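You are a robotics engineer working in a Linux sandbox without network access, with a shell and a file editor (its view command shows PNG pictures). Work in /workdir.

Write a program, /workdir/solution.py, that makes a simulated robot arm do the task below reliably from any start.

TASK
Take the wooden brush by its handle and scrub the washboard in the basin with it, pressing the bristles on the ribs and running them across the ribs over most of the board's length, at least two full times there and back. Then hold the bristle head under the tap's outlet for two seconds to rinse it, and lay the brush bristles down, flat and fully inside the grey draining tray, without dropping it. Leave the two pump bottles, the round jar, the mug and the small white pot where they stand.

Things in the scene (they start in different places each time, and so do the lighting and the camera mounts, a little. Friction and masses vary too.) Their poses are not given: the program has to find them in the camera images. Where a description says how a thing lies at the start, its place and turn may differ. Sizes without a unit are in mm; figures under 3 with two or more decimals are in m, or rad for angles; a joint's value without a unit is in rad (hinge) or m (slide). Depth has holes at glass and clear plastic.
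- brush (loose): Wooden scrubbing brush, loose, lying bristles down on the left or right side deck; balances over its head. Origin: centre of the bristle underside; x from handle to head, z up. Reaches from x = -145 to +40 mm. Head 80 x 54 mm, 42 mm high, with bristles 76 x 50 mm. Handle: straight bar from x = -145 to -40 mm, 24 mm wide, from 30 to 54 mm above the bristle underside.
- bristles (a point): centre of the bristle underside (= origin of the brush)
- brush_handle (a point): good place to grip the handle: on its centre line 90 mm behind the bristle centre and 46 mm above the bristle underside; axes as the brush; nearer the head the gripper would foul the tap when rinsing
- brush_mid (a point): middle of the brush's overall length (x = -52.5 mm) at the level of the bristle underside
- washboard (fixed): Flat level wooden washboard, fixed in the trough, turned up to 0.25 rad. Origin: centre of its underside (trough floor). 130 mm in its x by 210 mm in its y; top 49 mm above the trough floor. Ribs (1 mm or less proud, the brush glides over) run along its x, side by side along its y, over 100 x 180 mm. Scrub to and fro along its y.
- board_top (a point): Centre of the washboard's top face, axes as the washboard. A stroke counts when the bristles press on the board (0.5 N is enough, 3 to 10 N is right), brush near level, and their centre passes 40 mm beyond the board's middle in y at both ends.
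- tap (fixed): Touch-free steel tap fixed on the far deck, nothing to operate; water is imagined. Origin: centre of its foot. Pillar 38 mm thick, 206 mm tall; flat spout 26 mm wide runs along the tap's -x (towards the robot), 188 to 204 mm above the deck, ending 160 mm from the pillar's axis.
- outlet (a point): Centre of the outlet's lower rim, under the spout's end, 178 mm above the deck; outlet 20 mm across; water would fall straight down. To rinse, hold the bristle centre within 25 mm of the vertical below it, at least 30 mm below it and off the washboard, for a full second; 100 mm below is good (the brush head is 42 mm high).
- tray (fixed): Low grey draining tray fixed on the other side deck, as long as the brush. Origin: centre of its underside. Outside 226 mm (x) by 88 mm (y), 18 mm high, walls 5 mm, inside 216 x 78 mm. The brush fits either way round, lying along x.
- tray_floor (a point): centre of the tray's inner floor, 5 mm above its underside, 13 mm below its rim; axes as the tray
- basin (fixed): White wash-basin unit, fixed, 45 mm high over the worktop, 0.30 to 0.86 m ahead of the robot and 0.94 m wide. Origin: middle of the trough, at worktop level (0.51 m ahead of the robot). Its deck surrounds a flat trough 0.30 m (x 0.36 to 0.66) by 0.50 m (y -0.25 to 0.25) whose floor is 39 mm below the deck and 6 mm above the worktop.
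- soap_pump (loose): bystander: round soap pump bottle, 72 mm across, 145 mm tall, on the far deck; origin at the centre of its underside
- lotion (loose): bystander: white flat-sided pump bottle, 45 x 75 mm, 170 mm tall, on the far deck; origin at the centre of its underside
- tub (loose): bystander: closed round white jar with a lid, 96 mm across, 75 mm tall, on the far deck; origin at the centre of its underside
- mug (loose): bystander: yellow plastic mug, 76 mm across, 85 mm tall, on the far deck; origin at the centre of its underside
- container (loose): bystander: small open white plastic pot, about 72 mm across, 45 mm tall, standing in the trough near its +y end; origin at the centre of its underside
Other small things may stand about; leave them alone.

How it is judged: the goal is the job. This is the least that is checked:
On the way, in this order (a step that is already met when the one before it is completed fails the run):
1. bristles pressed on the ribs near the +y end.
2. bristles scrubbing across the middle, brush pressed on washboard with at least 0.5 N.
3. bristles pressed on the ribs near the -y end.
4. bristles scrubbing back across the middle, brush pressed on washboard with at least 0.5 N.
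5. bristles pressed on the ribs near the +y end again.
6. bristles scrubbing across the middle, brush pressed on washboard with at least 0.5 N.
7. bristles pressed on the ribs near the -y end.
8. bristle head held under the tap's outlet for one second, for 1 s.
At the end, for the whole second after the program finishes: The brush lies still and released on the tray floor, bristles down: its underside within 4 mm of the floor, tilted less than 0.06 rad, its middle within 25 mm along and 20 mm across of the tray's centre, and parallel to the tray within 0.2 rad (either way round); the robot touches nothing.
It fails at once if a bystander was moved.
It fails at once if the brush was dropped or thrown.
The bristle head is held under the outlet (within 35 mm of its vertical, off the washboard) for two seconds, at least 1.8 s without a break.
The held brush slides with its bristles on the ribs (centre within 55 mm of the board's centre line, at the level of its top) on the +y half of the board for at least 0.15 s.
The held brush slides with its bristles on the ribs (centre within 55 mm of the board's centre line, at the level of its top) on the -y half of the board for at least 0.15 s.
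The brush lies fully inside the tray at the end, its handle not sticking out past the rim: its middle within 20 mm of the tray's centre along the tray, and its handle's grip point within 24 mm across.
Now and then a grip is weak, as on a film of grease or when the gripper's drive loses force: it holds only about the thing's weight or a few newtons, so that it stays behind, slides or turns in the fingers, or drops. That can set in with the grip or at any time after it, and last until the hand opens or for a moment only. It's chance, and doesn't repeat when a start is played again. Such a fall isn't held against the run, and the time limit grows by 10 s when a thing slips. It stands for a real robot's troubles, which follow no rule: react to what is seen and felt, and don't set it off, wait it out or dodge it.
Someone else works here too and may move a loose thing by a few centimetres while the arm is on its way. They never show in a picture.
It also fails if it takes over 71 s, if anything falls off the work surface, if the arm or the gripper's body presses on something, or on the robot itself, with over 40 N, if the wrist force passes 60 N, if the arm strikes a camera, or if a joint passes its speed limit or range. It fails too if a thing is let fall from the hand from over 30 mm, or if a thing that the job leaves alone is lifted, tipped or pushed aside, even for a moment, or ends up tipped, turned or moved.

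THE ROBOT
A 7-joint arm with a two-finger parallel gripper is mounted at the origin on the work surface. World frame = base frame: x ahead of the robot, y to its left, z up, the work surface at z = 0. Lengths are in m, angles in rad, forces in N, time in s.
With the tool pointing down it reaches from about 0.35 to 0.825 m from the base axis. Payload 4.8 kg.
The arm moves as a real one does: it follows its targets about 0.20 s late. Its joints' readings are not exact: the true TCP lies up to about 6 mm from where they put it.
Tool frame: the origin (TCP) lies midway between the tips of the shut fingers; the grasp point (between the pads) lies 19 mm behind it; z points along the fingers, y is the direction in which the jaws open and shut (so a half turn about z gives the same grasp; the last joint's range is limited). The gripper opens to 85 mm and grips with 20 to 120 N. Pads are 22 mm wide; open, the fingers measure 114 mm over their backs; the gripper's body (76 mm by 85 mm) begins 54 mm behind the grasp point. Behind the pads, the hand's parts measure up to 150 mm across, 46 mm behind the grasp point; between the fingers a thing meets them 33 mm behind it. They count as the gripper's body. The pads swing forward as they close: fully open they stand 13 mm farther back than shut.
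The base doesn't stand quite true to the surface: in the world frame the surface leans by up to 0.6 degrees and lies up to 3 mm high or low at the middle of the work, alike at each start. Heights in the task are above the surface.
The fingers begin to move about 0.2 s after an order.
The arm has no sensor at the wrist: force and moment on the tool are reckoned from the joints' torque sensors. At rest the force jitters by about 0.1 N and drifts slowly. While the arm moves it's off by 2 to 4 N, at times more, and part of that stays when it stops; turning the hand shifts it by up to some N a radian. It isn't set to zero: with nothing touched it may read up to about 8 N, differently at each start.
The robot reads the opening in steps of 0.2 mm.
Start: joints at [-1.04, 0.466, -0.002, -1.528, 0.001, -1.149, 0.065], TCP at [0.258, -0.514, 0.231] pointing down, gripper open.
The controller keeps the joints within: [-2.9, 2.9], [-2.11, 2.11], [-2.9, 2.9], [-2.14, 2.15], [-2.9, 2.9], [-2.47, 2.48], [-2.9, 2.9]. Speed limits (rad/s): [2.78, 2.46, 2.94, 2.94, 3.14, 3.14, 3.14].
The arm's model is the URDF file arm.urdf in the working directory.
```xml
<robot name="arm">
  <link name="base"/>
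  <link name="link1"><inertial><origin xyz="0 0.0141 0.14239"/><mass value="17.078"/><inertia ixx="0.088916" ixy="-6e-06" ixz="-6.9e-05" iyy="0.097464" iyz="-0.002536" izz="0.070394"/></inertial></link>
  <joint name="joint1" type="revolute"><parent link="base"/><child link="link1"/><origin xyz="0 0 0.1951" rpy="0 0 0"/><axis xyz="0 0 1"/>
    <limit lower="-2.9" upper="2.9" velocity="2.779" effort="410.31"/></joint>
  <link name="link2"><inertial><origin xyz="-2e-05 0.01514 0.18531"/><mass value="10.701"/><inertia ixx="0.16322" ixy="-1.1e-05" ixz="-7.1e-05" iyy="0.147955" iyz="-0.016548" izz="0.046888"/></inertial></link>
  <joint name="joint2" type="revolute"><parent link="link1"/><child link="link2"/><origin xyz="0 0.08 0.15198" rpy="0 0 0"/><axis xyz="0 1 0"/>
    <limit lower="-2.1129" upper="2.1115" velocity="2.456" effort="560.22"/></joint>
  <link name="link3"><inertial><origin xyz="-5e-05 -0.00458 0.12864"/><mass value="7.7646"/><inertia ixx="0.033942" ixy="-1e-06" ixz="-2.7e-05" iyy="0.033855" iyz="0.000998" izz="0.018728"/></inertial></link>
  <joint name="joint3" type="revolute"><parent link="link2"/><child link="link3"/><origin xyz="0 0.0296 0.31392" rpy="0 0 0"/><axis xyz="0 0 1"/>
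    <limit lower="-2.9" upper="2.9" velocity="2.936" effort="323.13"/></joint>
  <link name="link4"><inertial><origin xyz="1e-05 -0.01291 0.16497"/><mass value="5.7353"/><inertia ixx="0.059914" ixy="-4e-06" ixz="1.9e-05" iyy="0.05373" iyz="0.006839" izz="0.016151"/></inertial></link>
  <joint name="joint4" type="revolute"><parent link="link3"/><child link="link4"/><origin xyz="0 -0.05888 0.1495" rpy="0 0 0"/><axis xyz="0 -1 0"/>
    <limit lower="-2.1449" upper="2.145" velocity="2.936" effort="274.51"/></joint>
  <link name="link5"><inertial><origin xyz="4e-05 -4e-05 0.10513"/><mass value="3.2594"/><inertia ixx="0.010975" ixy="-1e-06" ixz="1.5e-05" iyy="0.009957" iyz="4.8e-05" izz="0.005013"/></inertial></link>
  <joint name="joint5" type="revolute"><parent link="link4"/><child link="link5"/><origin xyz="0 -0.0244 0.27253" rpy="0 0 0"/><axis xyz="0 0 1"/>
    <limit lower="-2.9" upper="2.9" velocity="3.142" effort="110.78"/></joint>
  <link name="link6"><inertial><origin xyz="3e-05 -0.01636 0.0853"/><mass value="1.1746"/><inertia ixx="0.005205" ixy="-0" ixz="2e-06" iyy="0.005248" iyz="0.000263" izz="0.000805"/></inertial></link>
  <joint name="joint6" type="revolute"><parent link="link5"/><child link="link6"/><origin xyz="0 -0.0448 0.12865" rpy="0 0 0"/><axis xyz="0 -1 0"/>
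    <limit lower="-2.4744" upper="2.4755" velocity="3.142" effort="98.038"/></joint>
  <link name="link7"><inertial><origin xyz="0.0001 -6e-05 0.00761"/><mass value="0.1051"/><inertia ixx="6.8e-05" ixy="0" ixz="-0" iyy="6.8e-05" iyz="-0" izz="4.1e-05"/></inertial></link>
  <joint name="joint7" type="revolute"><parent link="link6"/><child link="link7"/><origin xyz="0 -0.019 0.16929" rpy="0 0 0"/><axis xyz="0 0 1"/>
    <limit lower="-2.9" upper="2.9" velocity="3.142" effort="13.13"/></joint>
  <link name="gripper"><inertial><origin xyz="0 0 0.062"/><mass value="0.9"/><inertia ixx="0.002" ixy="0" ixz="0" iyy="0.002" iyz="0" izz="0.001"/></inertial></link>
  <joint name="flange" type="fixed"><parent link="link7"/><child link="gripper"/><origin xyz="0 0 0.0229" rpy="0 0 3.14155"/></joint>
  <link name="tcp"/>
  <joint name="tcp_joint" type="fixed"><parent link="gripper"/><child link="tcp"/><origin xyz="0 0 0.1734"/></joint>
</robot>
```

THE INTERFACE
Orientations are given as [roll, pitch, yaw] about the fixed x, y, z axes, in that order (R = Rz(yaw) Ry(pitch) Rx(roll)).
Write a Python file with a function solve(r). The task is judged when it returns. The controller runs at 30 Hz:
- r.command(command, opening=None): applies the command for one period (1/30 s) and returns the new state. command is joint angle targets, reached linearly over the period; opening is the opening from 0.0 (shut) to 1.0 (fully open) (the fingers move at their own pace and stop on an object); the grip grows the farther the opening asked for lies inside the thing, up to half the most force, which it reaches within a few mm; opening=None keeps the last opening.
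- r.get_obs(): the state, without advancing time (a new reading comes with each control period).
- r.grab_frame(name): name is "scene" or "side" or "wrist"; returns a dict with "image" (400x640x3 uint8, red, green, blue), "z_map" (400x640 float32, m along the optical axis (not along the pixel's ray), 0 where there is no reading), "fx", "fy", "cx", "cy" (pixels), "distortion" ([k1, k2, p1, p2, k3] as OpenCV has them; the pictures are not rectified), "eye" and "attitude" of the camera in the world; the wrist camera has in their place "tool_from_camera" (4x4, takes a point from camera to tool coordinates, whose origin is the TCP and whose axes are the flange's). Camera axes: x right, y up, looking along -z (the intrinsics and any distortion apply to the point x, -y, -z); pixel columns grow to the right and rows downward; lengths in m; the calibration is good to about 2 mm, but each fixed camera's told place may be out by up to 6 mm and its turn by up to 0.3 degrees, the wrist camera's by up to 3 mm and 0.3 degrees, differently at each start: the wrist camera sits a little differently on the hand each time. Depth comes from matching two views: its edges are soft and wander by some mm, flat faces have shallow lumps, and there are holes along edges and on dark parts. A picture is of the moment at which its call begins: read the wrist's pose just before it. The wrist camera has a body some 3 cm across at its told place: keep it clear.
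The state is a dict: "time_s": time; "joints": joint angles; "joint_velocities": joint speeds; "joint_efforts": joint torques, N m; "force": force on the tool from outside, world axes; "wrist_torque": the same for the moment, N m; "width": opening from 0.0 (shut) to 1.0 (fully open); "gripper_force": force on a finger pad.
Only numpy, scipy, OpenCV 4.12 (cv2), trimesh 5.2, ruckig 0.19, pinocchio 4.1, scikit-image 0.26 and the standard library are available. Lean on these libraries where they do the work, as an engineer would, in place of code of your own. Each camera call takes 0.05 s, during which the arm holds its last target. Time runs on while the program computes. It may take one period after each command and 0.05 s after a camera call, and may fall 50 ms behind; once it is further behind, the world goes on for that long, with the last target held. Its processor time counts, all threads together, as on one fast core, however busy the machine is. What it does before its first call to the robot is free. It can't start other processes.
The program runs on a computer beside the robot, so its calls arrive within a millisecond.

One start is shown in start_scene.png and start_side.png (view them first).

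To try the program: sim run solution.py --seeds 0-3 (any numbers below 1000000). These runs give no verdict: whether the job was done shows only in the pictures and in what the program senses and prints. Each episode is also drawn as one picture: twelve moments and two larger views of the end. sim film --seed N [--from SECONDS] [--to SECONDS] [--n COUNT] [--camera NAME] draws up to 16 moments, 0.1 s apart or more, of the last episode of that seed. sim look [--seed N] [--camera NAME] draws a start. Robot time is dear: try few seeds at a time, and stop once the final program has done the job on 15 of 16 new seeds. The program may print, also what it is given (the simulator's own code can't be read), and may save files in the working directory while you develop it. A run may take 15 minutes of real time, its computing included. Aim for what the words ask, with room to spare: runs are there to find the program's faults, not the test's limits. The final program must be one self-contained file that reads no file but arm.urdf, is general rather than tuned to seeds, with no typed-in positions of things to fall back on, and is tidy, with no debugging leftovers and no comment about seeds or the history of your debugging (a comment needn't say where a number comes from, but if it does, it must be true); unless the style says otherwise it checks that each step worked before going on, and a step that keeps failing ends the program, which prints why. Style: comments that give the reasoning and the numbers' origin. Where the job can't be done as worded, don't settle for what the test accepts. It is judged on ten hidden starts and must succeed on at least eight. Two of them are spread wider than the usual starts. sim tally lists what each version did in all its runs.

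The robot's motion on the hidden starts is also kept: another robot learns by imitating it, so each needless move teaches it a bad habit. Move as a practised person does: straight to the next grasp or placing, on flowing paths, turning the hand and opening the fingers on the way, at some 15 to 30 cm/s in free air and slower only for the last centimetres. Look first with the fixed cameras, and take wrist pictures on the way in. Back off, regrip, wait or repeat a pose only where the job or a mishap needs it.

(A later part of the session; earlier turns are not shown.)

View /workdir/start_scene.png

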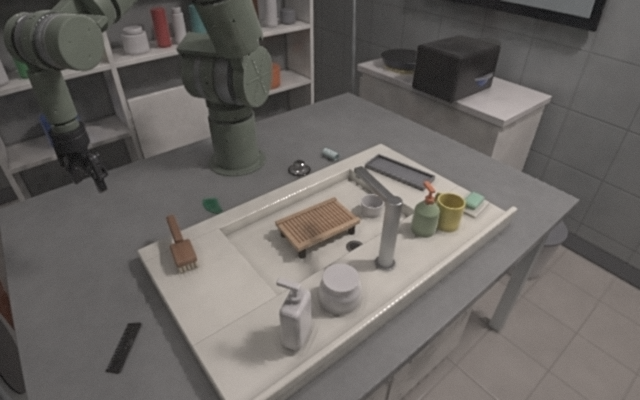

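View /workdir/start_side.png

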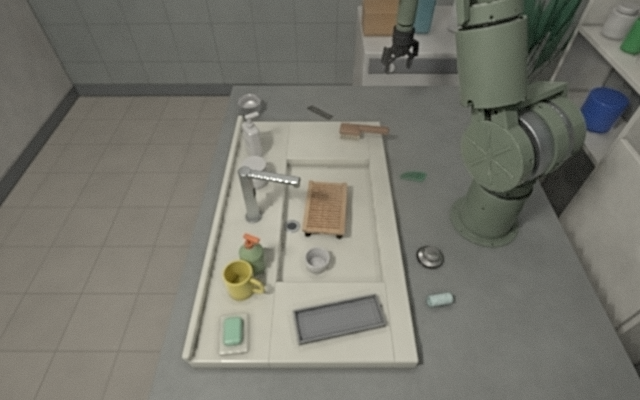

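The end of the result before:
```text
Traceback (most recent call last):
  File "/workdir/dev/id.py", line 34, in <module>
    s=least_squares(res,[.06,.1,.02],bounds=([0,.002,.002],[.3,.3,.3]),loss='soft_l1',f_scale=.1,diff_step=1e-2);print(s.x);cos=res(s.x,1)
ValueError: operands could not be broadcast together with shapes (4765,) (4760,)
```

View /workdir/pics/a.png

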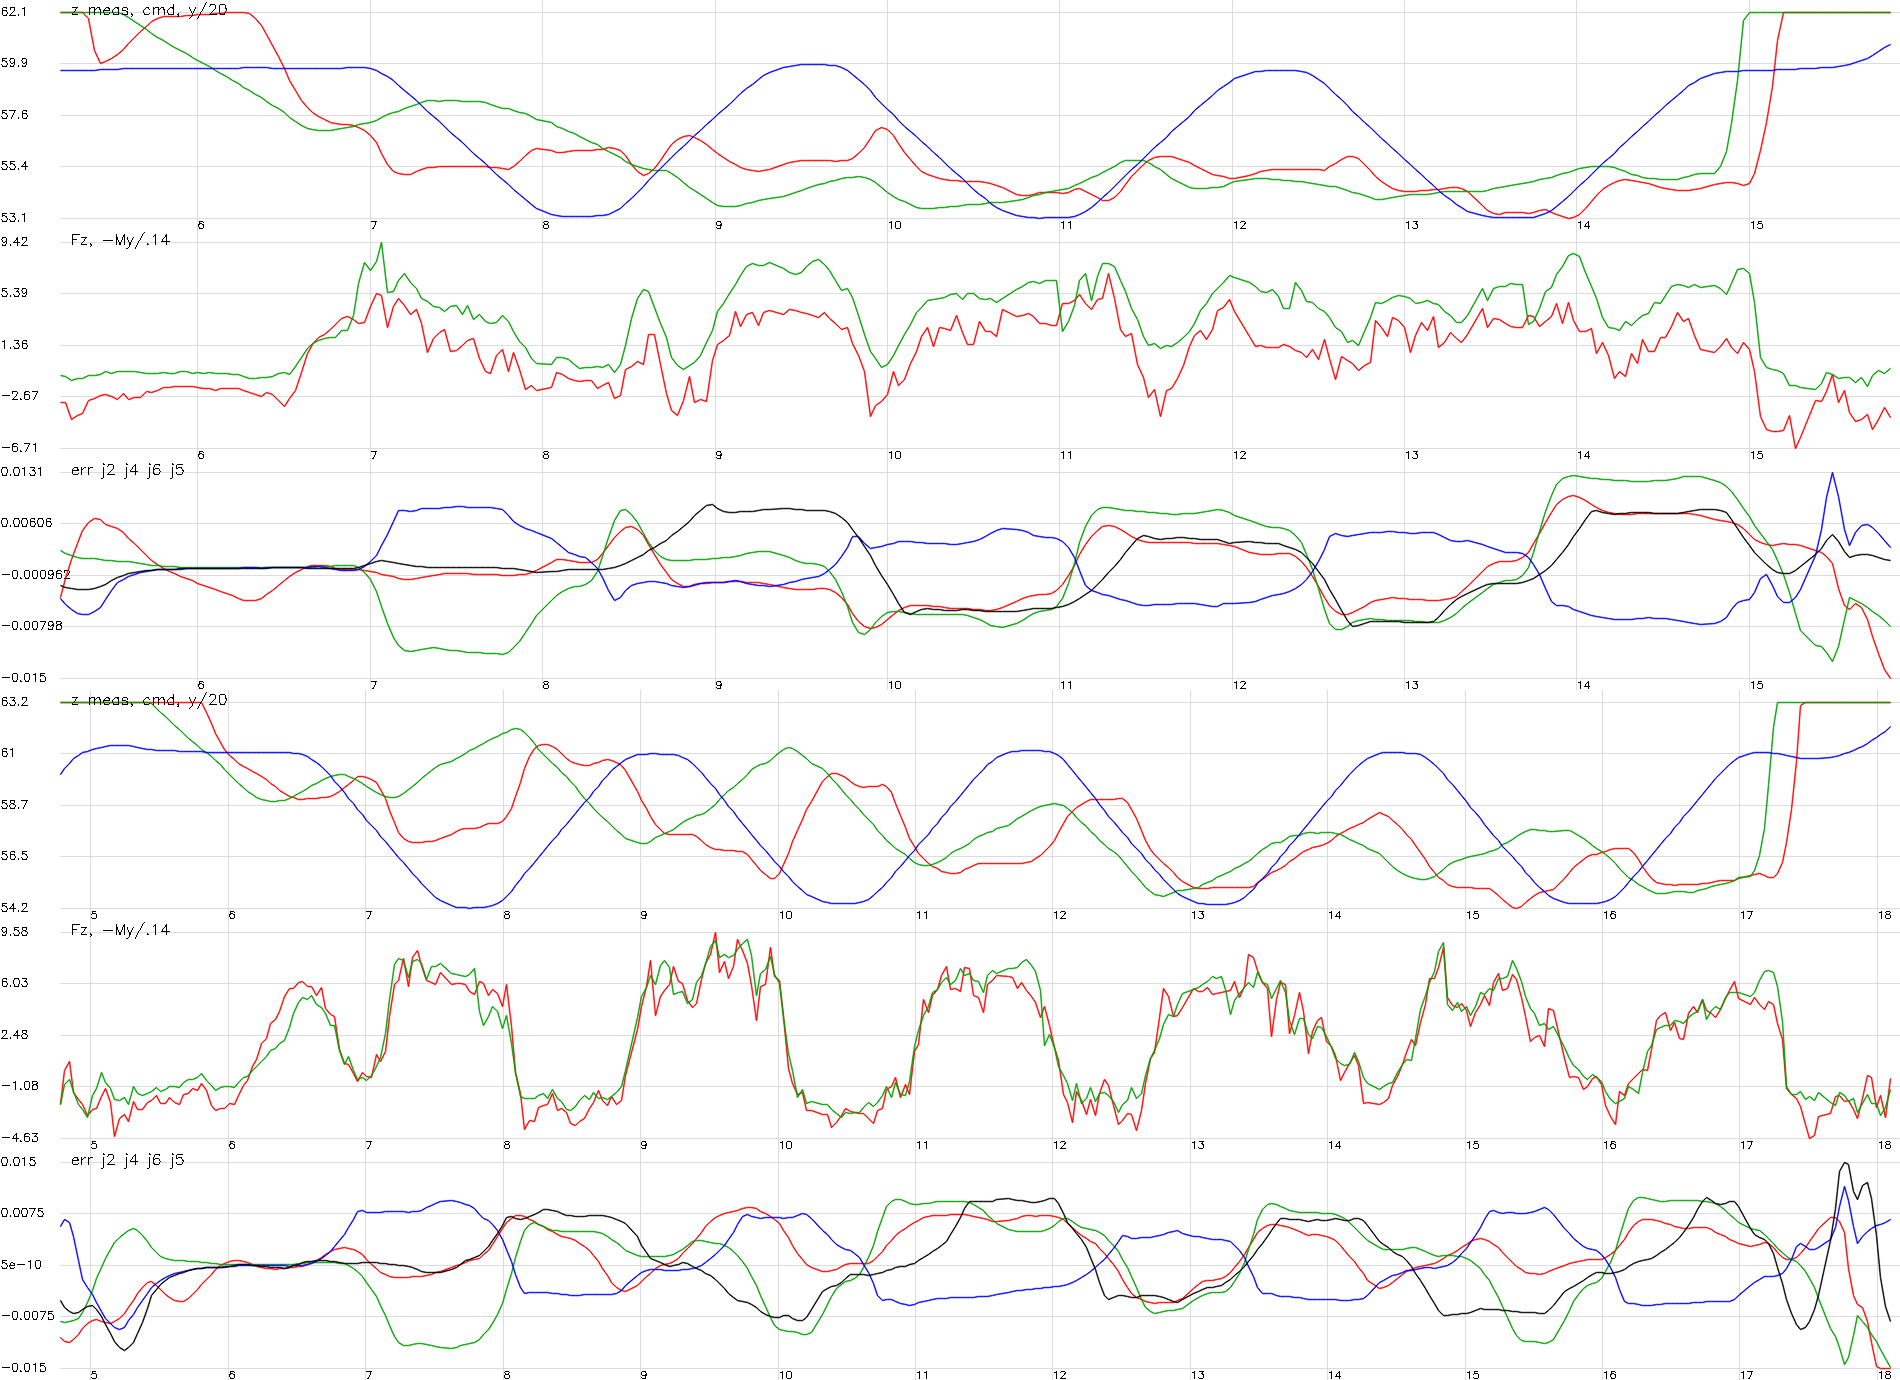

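```bash
cd /workdir; sed -i "s/k=(abs(v).max(1)>.31)/k=(abs(L['V']).max(1)>.31)/" dev/id.py; python dev/id.py
```

View /workdir/pics/a.png

```text
[0.0476 0.0983 0.0486]
(1, array([5701.6107,  487.5024]), np.float64(0.7662472525371076))
(2, array([7977.3471,  620.7381]), np.float64(0.8249044080289352))
(4, array([3893.6807,  188.0187]), np.float64(0.5333635577471174))
(5, array([1605.1954,   38.8129]), np.float64(0.1094844903471149))
(6, array([1414.7316,   29.0841]), np.float64(0.17405601303624793))
```

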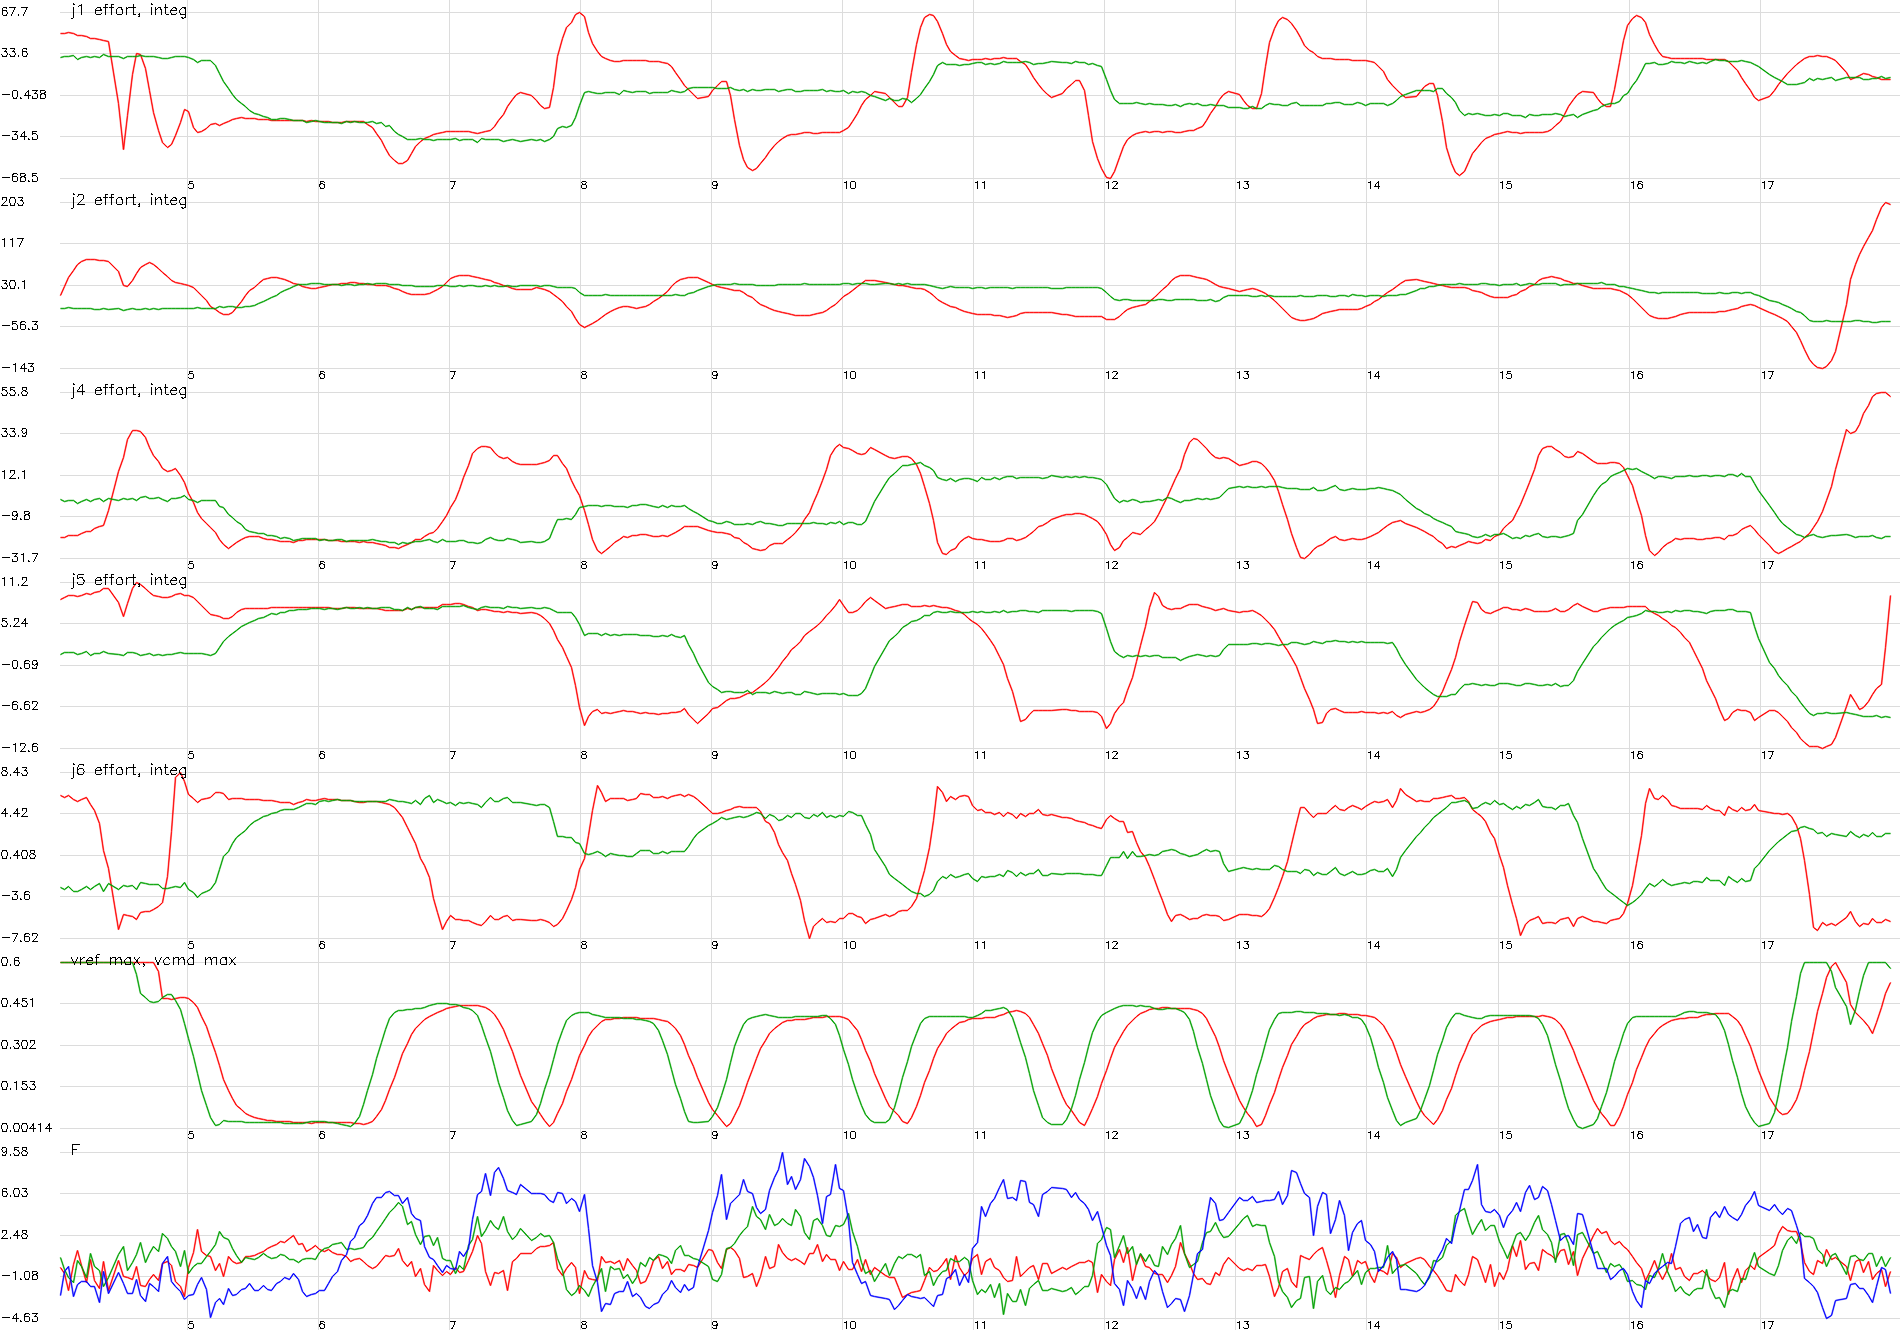

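```bash
cd /workdir; cat > dev/model.py <<'E'
import numpy as np,pinocchio as pin
from collections import deque
KP=np.array([5700,8000,4000,3900,1600,1400,420.]);KD=np.array([490,620,250,188,39,29,3.])
FR=np.array([22,29,18,19,7.4,5.7,.65]);VI=np.array([25,40,20,18,4,3,.4]);ARM=np.array([8.,9,3,3,.25,.2,.02])
class Model:
    """offline stand-in for the arm's servo and the toe contact"""
    h=1/300
    def __init__(s,q,surf=None,Fs=8.,seed=0,bias=0.):
        s.m=pin.buildModelFromUrdf('arm.urdf');s.d=s.m.createData();s.f=s.m.getFrameId('tcp')
        s.q=np.array(q);s.v=np.zeros(7);s.I=np.zeros(7);s.a=s.q.copy();s.b=s.q.copy();s.c=s.q.copy();s.buf=deque([s.q.copy()]*14)
        s.t=0;s.surf=surf;s.Fs=Fs;s.slip=0;s.N=0;s.rng=np.random.default_rng(seed);s.bias=bias;s.log=[];s.toe=None;s.Fx=0;s.E=np.zeros(7);s.o=s.obs()
    def sub(s,c,M):
        s.buf.append(c);u=s.buf.popleft();h=s.h
        s.a+=(u-s.a)*(1-np.exp(-h/.098));vr=(s.a-s.b)*(1-np.exp(-h/.0486))/h;s.b+=vr*h
        e=s.b-s.q;ext=0
        if s.toe is not None:
            J=pin.computeFrameJacobian(s.m,s.d,s.q,s.f,pin.LOCAL_WORLD_ALIGNED);T=s.d.oMf[s.f];r=T.rotation@s.toe;p=T.translation+r
            pen=s.surf@[p[0],p[1],1]-p[2];s.p=p
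            s.slip=max(s.slip,pen-s.Fs/3800);s.N=max(0,3800*(pen-s.slip))+23000*max(0,pen-s.reserve)*.4
            ext=s.N*(J[2]+J[3]*r[1]-J[4]*r[0])
        if abs(vr).max()<.3 and max(s.N,s.Fx)<6.5:s.I+=KP*e*h/.16
        D=KD+VI;tau=KP*e+KD*vr+s.I+ext
        A=M+np.diag(h*D);rhs=M@s.v+h*tau;v=s.v.copy()
        for _ in range(2):
            for j in range(7):
                r_=rhs[j]-A[j]@v+A[j,j]*v[j];v[j]=np.sign(r_)*max(abs(r_)-h*FR[j],0)/A[j,j]
        s.v=v;s.q=s.q+h*v;s.t+=h;s.E=KP*e+KD*(vr-v)+s.I
    def adv(s,c,n):
        M=pin.crba(s.m,s.d,s.q);M=np.triu(M)+np.triu(M,1).T+np.diag(ARM)
        for k in range(n):s.sub(s.c+(c-s.c)*(k+1)/n,M)
        s.c=np.array(c);s.o=s.obs()
        if s.toe is not None:s.log.append((s.t,s.N,*s.p,s.slip))
        return s.o
    def obs(s):
        mv=min(1,abs(s.v).max()/.2)
        return dict(time_s=s.t,joints=s.q.copy(),joint_velocities=s.v.copy(),joint_efforts=s.E+pin.computeGeneralizedGravity(s.m,s.d,s.q),force=np.array([0,0,s.N+s.bias*mv+s.rng.normal()*(.15+.8*mv)]),width=.272,gripper_force=60.)
    def get_obs(s):return s.o
    def command(s,q,o=None):return s.adv(np.array(q),10)
    def hold(s):s.adv(s.c,15)
if __name__=='__main__':
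    from id import *
    rows=[]
    for L in Ls[2:]:
        S=Model(L['Q'][0]);Q=[];tp=L['t'][0]-1/30;F0=L['F'][3]
        for t,c,F in zip(L['t'],L['C0'],L['F']):
            if t-tp>.04:S.adv(S.c,round((t-tp-1/30)*300))
            S.Fx=np.linalg.norm(F-F0);Q.append(S.command(c)['joints']);tp=t
        Q=np.array(Q);r=ref(L,.0476,.098,.0486)[0];k=(L['t']>4)&(L['t']<15)
        def z(q):
            pin.framesForwardKinematics(m,d,q);return (d.oMf[f].homogeneous@[.12,0,.04,1])[2]*1e3
        zr=np.array([z(q) for q in r]);print(L['t'][k].shape)
        rows.append((L['t'][k],[('z err real/model',np.c_[[z(q) for q in L['Q']]-zr,[z(q) for q in Q]-zr][k].clip(-5,5))]+[('j%d'%(j+1),np.c_[L['Q'][:,j]-r[:,j],Q[:,j]-r[:,j]][k].clip(-.015,.015)) for j in(1,3)]))
    import cv2;ims=[]
    for t,r in rows:plot(t,r,'pics/a.png');ims.append(cv2.imread('pics/a.png'))
    cv2.imwrite('pics/a.png',np.vstack(ims))
E
OMP_NUM_THREADS=1 python dev/model.py
```

View /workdir/pics/a.png

```text
(319,)
(319,)
```

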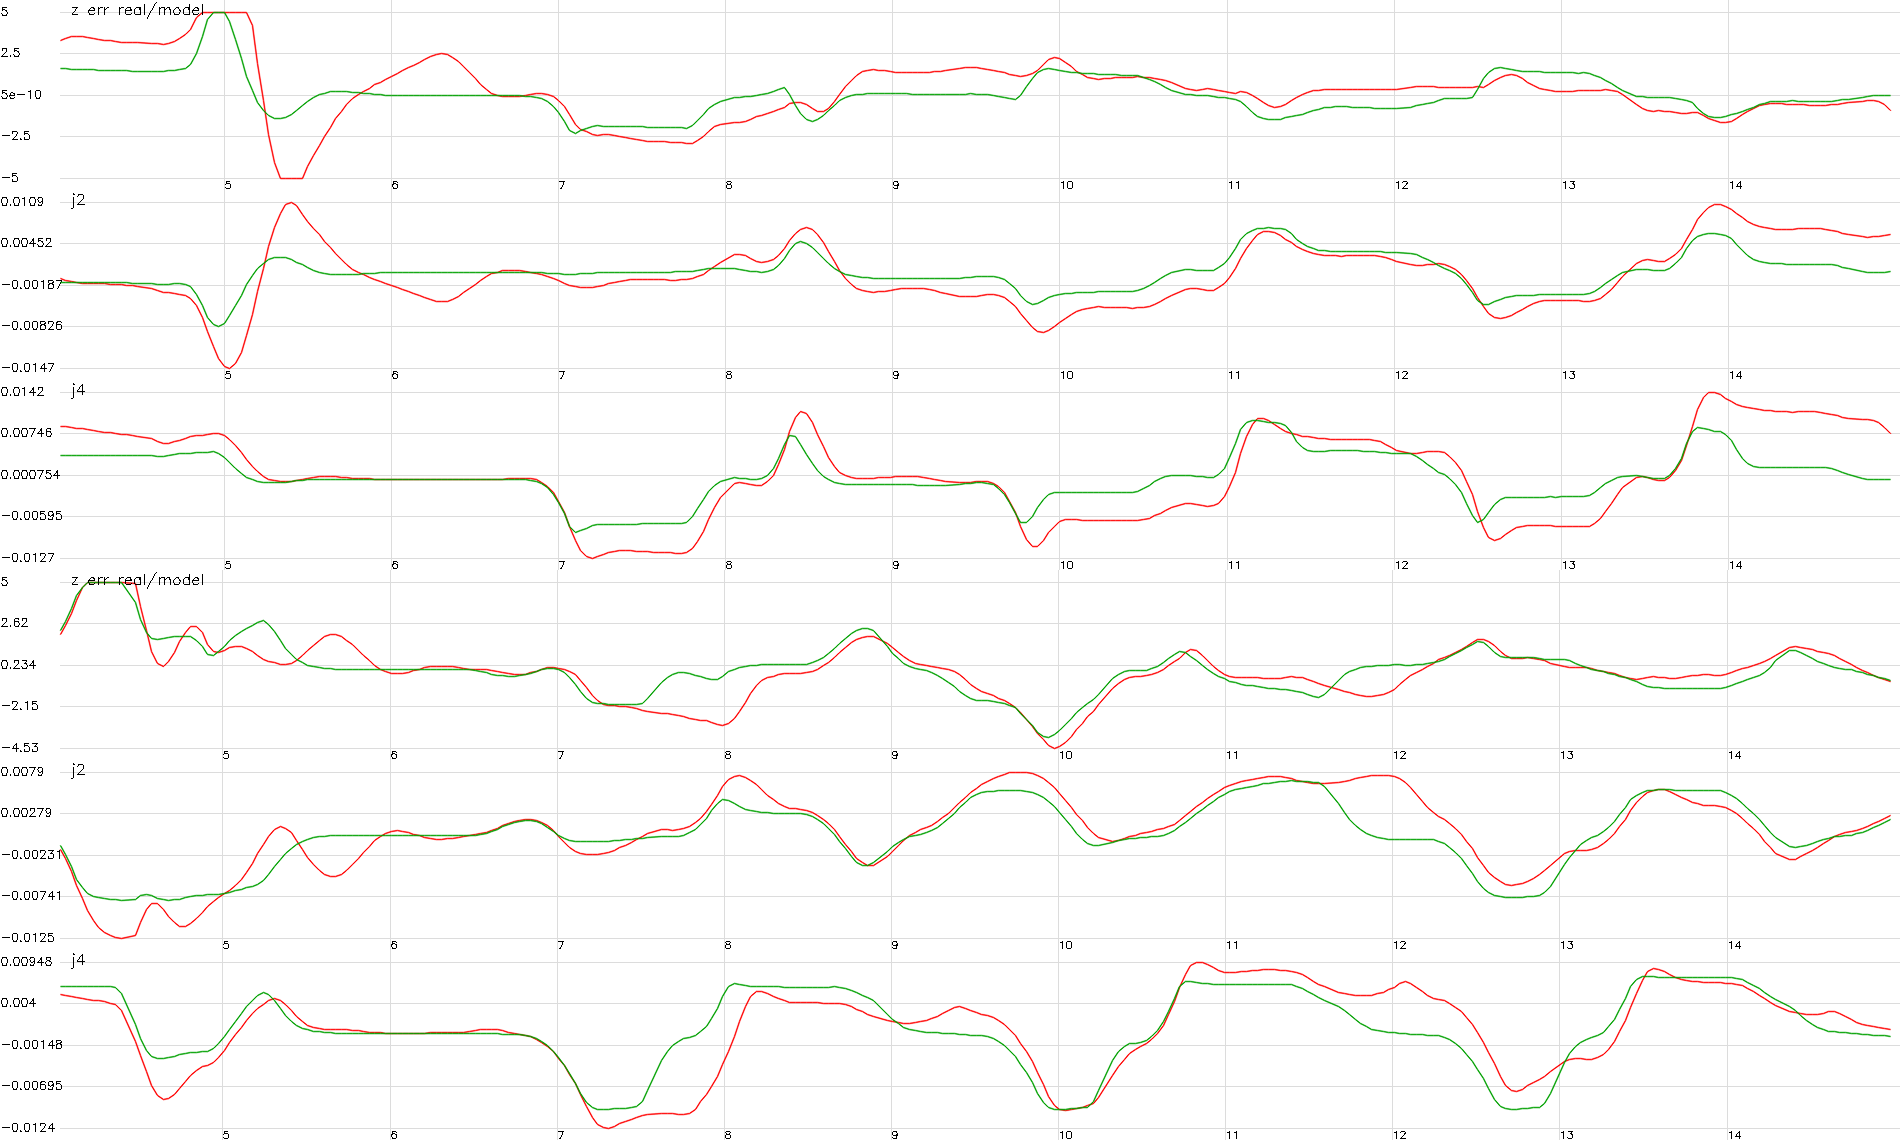

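```bash
cd /workdir; cat > dev/id2.py <<'E'
from id import *
for j in range(7):
    A=[];b=[]
    for L in Ls:
        a=np.gradient(L['V'],L['t'],axis=0);tau=np.array([pin.rnea(m,d,q,v,x)-pin.computeGeneralizedGravity(m,d,q) for q,v,x in zip(L['Q'],L['V'],a)])
        k=abs(L['V'][:,j])>.015
        A.append(np.c_[a[k,j],L['V'][k,j],np.sign(L['V'][k,j]),np.ones(k.sum())]);b.append((L['E']-tau)[k,j])
    A=np.vstack(A);b=np.concatenate(b);co=np.linalg.lstsq(A,b,rcond=None)[0];print(j+1,co,(b-A@co).std())
E
python dev/id2.py
```

```text
1 [18.7858 19.9081 21.846  -1.0159] 1.2603308313520758
2 [59.6271 39.1946 31.5366  0.4198] 2.810605370705031
3 [10.6351 12.6111  6.9583 -6.9583] 1.0152361948123838
4 [10.8531 27.0241 22.3694 -0.0081] 1.5353040875300537
5 [ 1.5862  4.5447  7.4781 -0.1501] 0.3309862866540485
6 [ 0.7167  3.3151  5.4833 -0.0633] 0.5144608745321064
7 [0.1068 0.2259 0.6458 0.0486] 0.15542316756192176
```

```bash
cd /workdir; sed -i 's/^FR=.*/FR=np.array([22,31.5,14,22.4,7.5,5.5,.65]);VI=np.array([20,39,12,27,4.5,3.3,.23]);ARM=np.array([18.8,59.6,10,10.9,1.6,.72,.1])/' dev/model.py
cat > dev/ctl.py <<'E'
import sys;sys.path[:0]=['.','dev']
from solution import *
from model import *
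from multiprocessing import Pool
np.set_printoptions(precision=2,suppress=True,linewidth=170)
def case(i):
    g=np.random.default_rng(i);return dict(b=(g.uniform(.46,.57),g.uniform(-.11,0),g.uniform(-.25,.25)),sl=g.normal(size=2)*.004+[-.005,.005],Fs=g.uniform(7,9.5),bias=g.normal()*1.)
def trial(a):
    i,P=a;c=case(i);B=pose((*c['b'][:2],.055),(0,0,c['b'][2]));grip=pose(BRUSH_GRIP,(0,-.12,0));E=P.get('E',.066)
    at=lambda y,z:pitched(B@pose((0,y,z)),TOE_DOWN,BRUSH_TOE)@grip
    pl=lambda T:np.r_[T[:3,3],rpy_of(T)];sw=min(swivel_needed(pl(at(y,0))) for y in(E,0,-E))
    S=Model([0,.4,sw,-2,0,-.7,0],Fs=c['Fs'],seed=i,bias=c['bias']);A=Arm(S);x=np.r_[pl(at(E,.03)),sw]
    for u in np.linspace(0,1,40):A.target=A.joints_for(A.path.start+(x-A.path.start)*u)
    q=A.target;S=Model(q,np.r_[c['sl'],.055-c['sl']@c['b'][:2]],Fs=c['Fs'],seed=i,bias=c['bias']);S.reserve=P.get('res',.007);S.toe=apply(inv(grip@HAND_TO_TOOL),BRUSH_TOE)
    A=Arm(S);A.path.add(at(E,.004),.06);A.run();t0=None
    T=P.get('T',1.25);n=round(T/DT);dz=0;off=np.zeros(7);s=None;Fh=deque([0,0],maxlen=2)
    qe=[A.joints_for(np.r_[pl(at(E,.004)),sw])];keep=A.target
    for y in np.linspace(E,-E,41)[1:]:A.target=qe[-1];qe.append(A.joints_for(np.r_[pl(at(y,.004)),sw]))
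    qe=np.array(qe);A.target=qe[20];Jz=(A.joints_for(np.r_[pl(at(0,.005)),sw])-qe[20])/.001
    if P.get('lin'):qe=qe[0]+np.linspace(0,1,41)[:,None]*(qe[-1]-qe[0])
    if P.get('w6'):
        Jz=np.zeros(7);J=pin.computeFrameJacobian(S.m,S.d,qe[20],S.f,pin.LOCAL_WORLD_ALIGNED);r=S.d.oMf[S.f].rotation@S.toe;Jz6=np.zeros(7);Jz6[5]=1/(J[2]+J[3]*r[1]-J[4]*r[0])[5];Jz=Jz6
    qn=lambda u:np.array([np.interp(u,np.linspace(0,1,41),qe[:,j]) for j in range(7)])
    while np.mean(Fh)<P.get('land',3):
        dz-=P.get('vl',.006)*DT;o=S.command(qe[0]+Jz*dz);Fh.append(o['force'][2])
    t0=S.t+.2;qp=qe[0]+Jz*dz;vp=np.zeros(7)
    s=np.clip((o['joint_efforts']-pin.computeGeneralizedGravity(S.m,S.d,o['joints']))/FR,-1,1);Ih=s*FR;ra=qp.copy();rb=qp.copy();buf=deque([qp,qp]);sent=qp
    for k in range(1,4*n+1):
        u=(1-np.cos(np.pi*k/n))/2;F=np.mean(Fh)
        dz+=DT*(min(F-P['lo'],0)*P['gd']+max(F-P['hi'],0)*P['gu']-P.get('creep',0))*1e-3
        q=qn(u)+Jz*(dz+P.get('kp',0)*1e-3*np.clip(F-P['lo'],-6,0));v=(q-qp)/DT;vn=(qn(u)-qn((1-np.cos(np.pi*(k-1)/n))/2))/DT;acc=(vn-vp)/DT;vp=vn
        s=np.clip(s+(q-qp)/P.get('eps',.001),-1,1);qp=q;c_=q.copy()
        if P.get('ff'):
            if P['ff']==2:
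                for w in(.0,.25,.5,.75):
                    uu=buf[0]*(1-min(1,w+.8))+buf[1]*min(1,w+.8) if 0 else buf[0]+(buf[1]-buf[0])*(w-.2);ra=ra+(uu-ra)*(1-np.exp(-DT/4/.098));vr=(ra-rb)*(1-np.exp(-DT/4/.0486))/(DT/4);rb=rb+vr*DT/4
                Im=o['joint_efforts']-pin.computeGeneralizedGravity(S.m,S.d,o['joints'])-KP*(rb-o['joints'])-KD*(vr-o['joint_velocities'])
                Ih=Ih+(Im-Ih)*.7
            ff=(FR*s-Ih+P.get('ia',0)*(ARM*acc+VI*vn))/KP;ff[[0,2,6]]=0;c_=q+ff*P.get('fg',1)
            if P['ff']==3 and abs(v).max()<.3 and F<6.5:Ih=Ih+KP*ff*DT/.16
        o=S.command(c_);Fh.append(o['force'][2]);buf.append(c_);buf.popleft()
    L=np.array(S.log);L=L[L[:,0]>t0];N=L[:,1]
    if P.get('log'):return L
    return np.mean(N>.5),np.mean((N>3)&(N<10)),N.max(),L[-1,5]*1e3
if __name__=='__main__':
    b=dict(lo=5.5,hi=5.5,gd=1.15,gu=1.15);r=dict(lo=6,hi=10,gd=1.,gu=.7)
    Ps=eval(sys.argv[1])
    with Pool(4) as p:
        for P in Ps:
            R=np.array(p.map(trial,[(i,P) for i in range(16)]));print(P,'\n    contact mean/min',R[:,0].mean().round(3),R[:,0].min().round(2),'inrange',R[:,1].mean().round(2),R[:,1].min().round(2),'max',R[:,2].mean().round(1),R[:,2].max().round(1),'slip',R[:,3].mean().round(1),R[:,3].max().round(1),flush=True)
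E
time OMP_NUM_THREADS=1 python dev/ctl.py "[b,r,dict(r,lin=1),dict(r,ff=1),dict(r,ff=1,lin=1),dict(r,ff=2),dict(r,ff=3),dict(r,ff=2,ia=1),dict(r,ff=1,ia=1),dict(b,ff=2,ia=1),dict(r,T=2),dict(r,T=.9),dict(r,lin=1,w6=1),dict(r,creep=.5),dict(r,creep=.5,lin=1)]"
```

```text
{'lo': 5.5, 'hi': 5.5, 'gd': 1.15, 'gu': 1.15} 
    contact mean/min 0.792 0.53 inrange 0.62 0.21 max 13.1 37.4 slip 4.4 8.3
{'lo': 6, 'hi': 10, 'gd': 1.0, 'gu': 0.7} 
    contact mean/min 0.896 0.63 inrange 0.72 0.29 max 15.2 30.1 slip 5.1 7.5
{'lo': 6, 'hi': 10, 'gd': 1.0, 'gu': 0.7, 'lin': 1} 
    contact mean/min 0.884 0.78 inrange 0.71 0.46 max 18.7 31.1 slip 5.6 7.4
{'lo': 6, 'hi': 10, 'gd': 1.0, 'gu': 0.7, 'ff': 1} 
    contact mean/min 0.898 0.68 inrange 0.8 0.53 max 9.5 15.6 slip 2.9 5.9
{'lo': 6, 'hi': 10, 'gd': 1.0, 'gu': 0.7, 'ff': 1, 'lin': 1} 
    contact mean/min 0.898 0.72 inrange 0.77 0.48 max 12.1 30.6 slip 3.4 7.6
{'lo': 6, 'hi': 10, 'gd': 1.0, 'gu': 0.7, 'ff': 2} 
    contact mean/min 0.929 0.8 inrange 0.81 0.43 max 12.5 31.6 slip 3.6 7.5
{'lo': 6, 'hi': 10, 'gd': 1.0, 'gu': 0.7, 'ff': 3} 
    contact mean/min 0.954 0.71 inrange 0.89 0.51 max 10.8 22.9 slip 3.4 6.8
{'lo': 6, 'hi': 10, 'gd': 1.0, 'gu': 0.7, 'ff': 2, 'ia': 1} 
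    contact mean/min 0.93 0.81 inrange 0.81 0.45 max 13.8 45.3 slip 3.5 9.1
{'lo': 6, 'hi': 10, 'gd': 1.0, 'gu': 0.7, 'ff': 1, 'ia': 1} 
    contact mean/min 0.92 0.78 inrange 0.83 0.61 max 8.9 13.5 slip 2.3 5.5
{'lo': 5.5, 'hi': 5.5, 'gd': 1.15, 'gu': 1.15, 'ff': 2, 'ia': 1} 
    contact mean/min 0.795 0.42 inrange 0.61 0.2 max 16.5 38.5 slip 4.4 8.5
{'lo': 6, 'hi': 10, 'gd': 1.0, 'gu': 0.7, 'T': 2} 
    contact mean/min 0.876 0.68 inrange 0.7 0.33 max 18.8 33.3 slip 5.7 7.9
{'lo': 6, 'hi': 10, 'gd': 1.0, 'gu': 0.7, 'T': 0.9} 
    contact mean/min 0.792 0.68 inrange 0.63 0.35 max 17.7 43.8 slip 5.6 9.0
{'lo': 6, 'hi': 10, 'gd': 1.0, 'gu': 0.7, 'lin': 1, 'w6': 1} 
    contact mean/min 0.947 0.52 inrange 0.82 0.41 max 11.3 25.4 slip 4.0 6.5
{'lo': 6, 'hi': 10, 'gd': 1.0, 'gu': 0.7, 'creep': 0.5} 
    contact mean/min 0.929 0.65 inrange 0.7 0.3 max 17.1 33.6 slip 5.7 7.9
{'lo': 6, 'hi': 10, 'gd': 1.0, 'gu': 0.7, 'creep': 0.5, 'lin': 1} 
    contact mean/min 0.916 0.76 inrange 0.7 0.35 max 18.6 31.0 slip 5.9 7.4

real	0m12.176s
user	0m44.965s
sys	0m0.208s
```

```bash
cd /workdir; time OMP_NUM_THREADS=1 python dev/ctl.py "[dict(r,ff=f,ia=ia,lin=l,w6=w,lo=lo) for f in(1,3) for ia in(0,1) for l in (0,1) for w in(0,1) for lo in (6,7)]" | paste - - | sed "s/'//g"
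```

```text
{lo: 6, hi: 10, gd: 1.0, gu: 0.7, ff: 1, ia: 0, lin: 0, w6: 0} 	    contact mean/min 0.898 0.68 inrange 0.8 0.53 max 9.5 15.6 slip 2.9 5.9
{lo: 7, hi: 10, gd: 1.0, gu: 0.7, ff: 1, ia: 0, lin: 0, w6: 0} 	    contact mean/min 0.946 0.82 inrange 0.87 0.65 max 10.1 16.3 slip 3.1 5.8
{lo: 6, hi: 10, gd: 1.0, gu: 0.7, ff: 1, ia: 0, lin: 0, w6: 1} 	    contact mean/min 0.939 0.56 inrange 0.86 0.33 max 8.8 17.0 slip 2.4 5.6
{lo: 7, hi: 10, gd: 1.0, gu: 0.7, ff: 1, ia: 0, lin: 0, w6: 1} 	    contact mean/min 0.958 0.51 inrange 0.9 0.35 max 9.4 22.6 slip 2.7 6.2
{lo: 6, hi: 10, gd: 1.0, gu: 0.7, ff: 1, ia: 0, lin: 1, w6: 0} 	    contact mean/min 0.898 0.72 inrange 0.77 0.48 max 12.1 30.6 slip 3.4 7.6
{lo: 7, hi: 10, gd: 1.0, gu: 0.7, ff: 1, ia: 0, lin: 1, w6: 0} 	    contact mean/min 0.922 0.75 inrange 0.81 0.5 max 11.5 22.6 slip 3.5 6.7
{lo: 6, hi: 10, gd: 1.0, gu: 0.7, ff: 1, ia: 0, lin: 1, w6: 1} 	    contact mean/min 0.946 0.59 inrange 0.85 0.35 max 9.4 17.7 slip 2.7 5.8
{lo: 7, hi: 10, gd: 1.0, gu: 0.7, ff: 1, ia: 0, lin: 1, w6: 1} 	    contact mean/min 0.96 0.58 inrange 0.88 0.36 max 10.0 21.9 slip 3.1 6.1
{lo: 6, hi: 10, gd: 1.0, gu: 0.7, ff: 1, ia: 1, lin: 0, w6: 0} 	    contact mean/min 0.92 0.78 inrange 0.83 0.61 max 8.9 13.5 slip 2.3 5.5
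{lo: 7, hi: 10, gd: 1.0, gu: 0.7, ff: 1, ia: 1, lin: 0, w6: 0} 	    contact mean/min 0.95 0.84 inrange 0.9 0.58 max 9.8 24.9 slip 2.9 7.0
{lo: 6, hi: 10, gd: 1.0, gu: 0.7, ff: 1, ia: 1, lin: 0, w6: 1} 	    contact mean/min 0.922 0.48 inrange 0.85 0.34 max 9.5 23.0 slip 2.8 6.2
{lo: 7, hi: 10, gd: 1.0, gu: 0.7, ff: 1, ia: 1, lin: 0, w6: 1} 	    contact mean/min 0.943 0.45 inrange 0.87 0.35 max 10.3 29.2 slip 3.1 6.9
{lo: 6, hi: 10, gd: 1.0, gu: 0.7, ff: 1, ia: 1, lin: 1, w6: 0} 	    contact mean/min 0.91 0.73 inrange 0.79 0.44 max 11.3 31.0 slip 3.1 7.6
{lo: 7, hi: 10, gd: 1.0, gu: 0.7, ff: 1, ia: 1, lin: 1, w6: 0} 	    contact mean/min 0.934 0.74 inrange 0.84 0.5 max 11.6 28.4 slip 3.4 7.1
{lo: 6, hi: 10, gd: 1.0, gu: 0.7, ff: 1, ia: 1, lin: 1, w6: 1} 	    contact mean/min 0.933 0.49 inrange 0.84 0.33 max 9.6 23.6 slip 2.8 6.3
{lo: 7, hi: 10, gd: 1.0, gu: 0.7, ff: 1, ia: 1, lin: 1, w6: 1} 	    contact mean/min 0.944 0.48 inrange 0.86 0.33 max 10.6 29.4 slip 3.2 6.9
{lo: 6, hi: 10, gd: 1.0, gu: 0.7, ff: 3, ia: 0, lin: 0, w6: 0} 	    contact mean/min 0.954 0.71 inrange 0.89 0.51 max 10.8 22.9 slip 3.4 6.8
{lo: 7, hi: 10, gd: 1.0, gu: 0.7, ff: 3, ia: 0, lin: 0, w6: 0} 	    contact mean/min 0.953 0.72 inrange 0.86 0.5 max 12.9 28.1 slip 4.1 7.3
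{lo: 6, hi: 10, gd: 1.0, gu: 0.7, ff: 3, ia: 0, lin: 0, w6: 1} 	    contact mean/min 0.934 0.54 inrange 0.86 0.43 max 9.3 21.7 slip 3.1 6.1
{lo: 7, hi: 10, gd: 1.0, gu: 0.7, ff: 3, ia: 0, lin: 0, w6: 1} 	    contact mean/min 0.955 0.54 inrange 0.91 0.41 max 10.0 26.6 slip 3.0 6.6
{lo: 6, hi: 10, gd: 1.0, gu: 0.7, ff: 3, ia: 0, lin: 1, w6: 0} 	    contact mean/min 0.971 0.9 inrange 0.91 0.68 max 9.3 13.7 slip 3.0 5.5
{lo: 7, hi: 10, gd: 1.0, gu: 0.7, ff: 3, ia: 0, lin: 1, w6: 0} 	    contact mean/min 0.963 0.88 inrange 0.88 0.65 max 11.8 21.4 slip 3.7 6.5
{lo: 6, hi: 10, gd: 1.0, gu: 0.7, ff: 3, ia: 0, lin: 1, w6: 1} 	    contact mean/min 0.948 0.57 inrange 0.88 0.41 max 9.9 20.7 slip 2.6 6.5
{lo: 7, hi: 10, gd: 1.0, gu: 0.7, ff: 3, ia: 0, lin: 1, w6: 1} 	    contact mean/min 0.956 0.55 inrange 0.9 0.42 max 10.3 25.2 slip 3.0 6.5
{lo: 6, hi: 10, gd: 1.0, gu: 0.7, ff: 3, ia: 1, lin: 0, w6: 0} 	    contact mean/min 0.963 0.91 inrange 0.91 0.81 max 9.5 15.4 slip 3.1 5.8
{lo: 7, hi: 10, gd: 1.0, gu: 0.7, ff: 3, ia: 1, lin: 0, w6: 0} 	    contact mean/min 0.972 0.9 inrange 0.88 0.63 max 10.8 17.2 slip 3.8 6.1
{lo: 6, hi: 10, gd: 1.0, gu: 0.7, ff: 3, ia: 1, lin: 0, w6: 1} 	    contact mean/min 0.94 0.49 inrange 0.88 0.41 max 9.5 25.7 slip 2.8 6.5
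{lo: 7, hi: 10, gd: 1.0, gu: 0.7, ff: 3, ia: 1, lin: 0, w6: 1} 	    contact mean/min 0.946 0.48 inrange 0.87 0.34 max 11.2 31.2 slip 3.4 7.1
{lo: 6, hi: 10, gd: 1.0, gu: 0.7, ff: 3, ia: 1, lin: 1, w6: 0} 	    contact mean/min 0.961 0.88 inrange 0.92 0.79 max 8.8 11.0 slip 3.2 5.4
{lo: 7, hi: 10, gd: 1.0, gu: 0.7, ff: 3, ia: 1, lin: 1, w6: 0} 	    contact mean/min 0.965 0.88 inrange 0.9 0.76 max 10.6 21.5 slip 4.0 6.5
{lo: 6, hi: 10, gd: 1.0, gu: 0.7, ff: 3, ia: 1, lin: 1, w6: 1} 	    contact mean/min 0.94 0.48 inrange 0.86 0.37 max 10.3 26.8 slip 2.9 6.6
{lo: 7, hi: 10, gd: 1.0, gu: 0.7, ff: 3, ia: 1, lin: 1, w6: 1} 	    contact mean/min 0.945 0.48 inrange 0.86 0.31 max 11.7 32.0 slip 3.4 7.2

real	0m24.652s
user	1m33.794s
sys	0m0.243s
```

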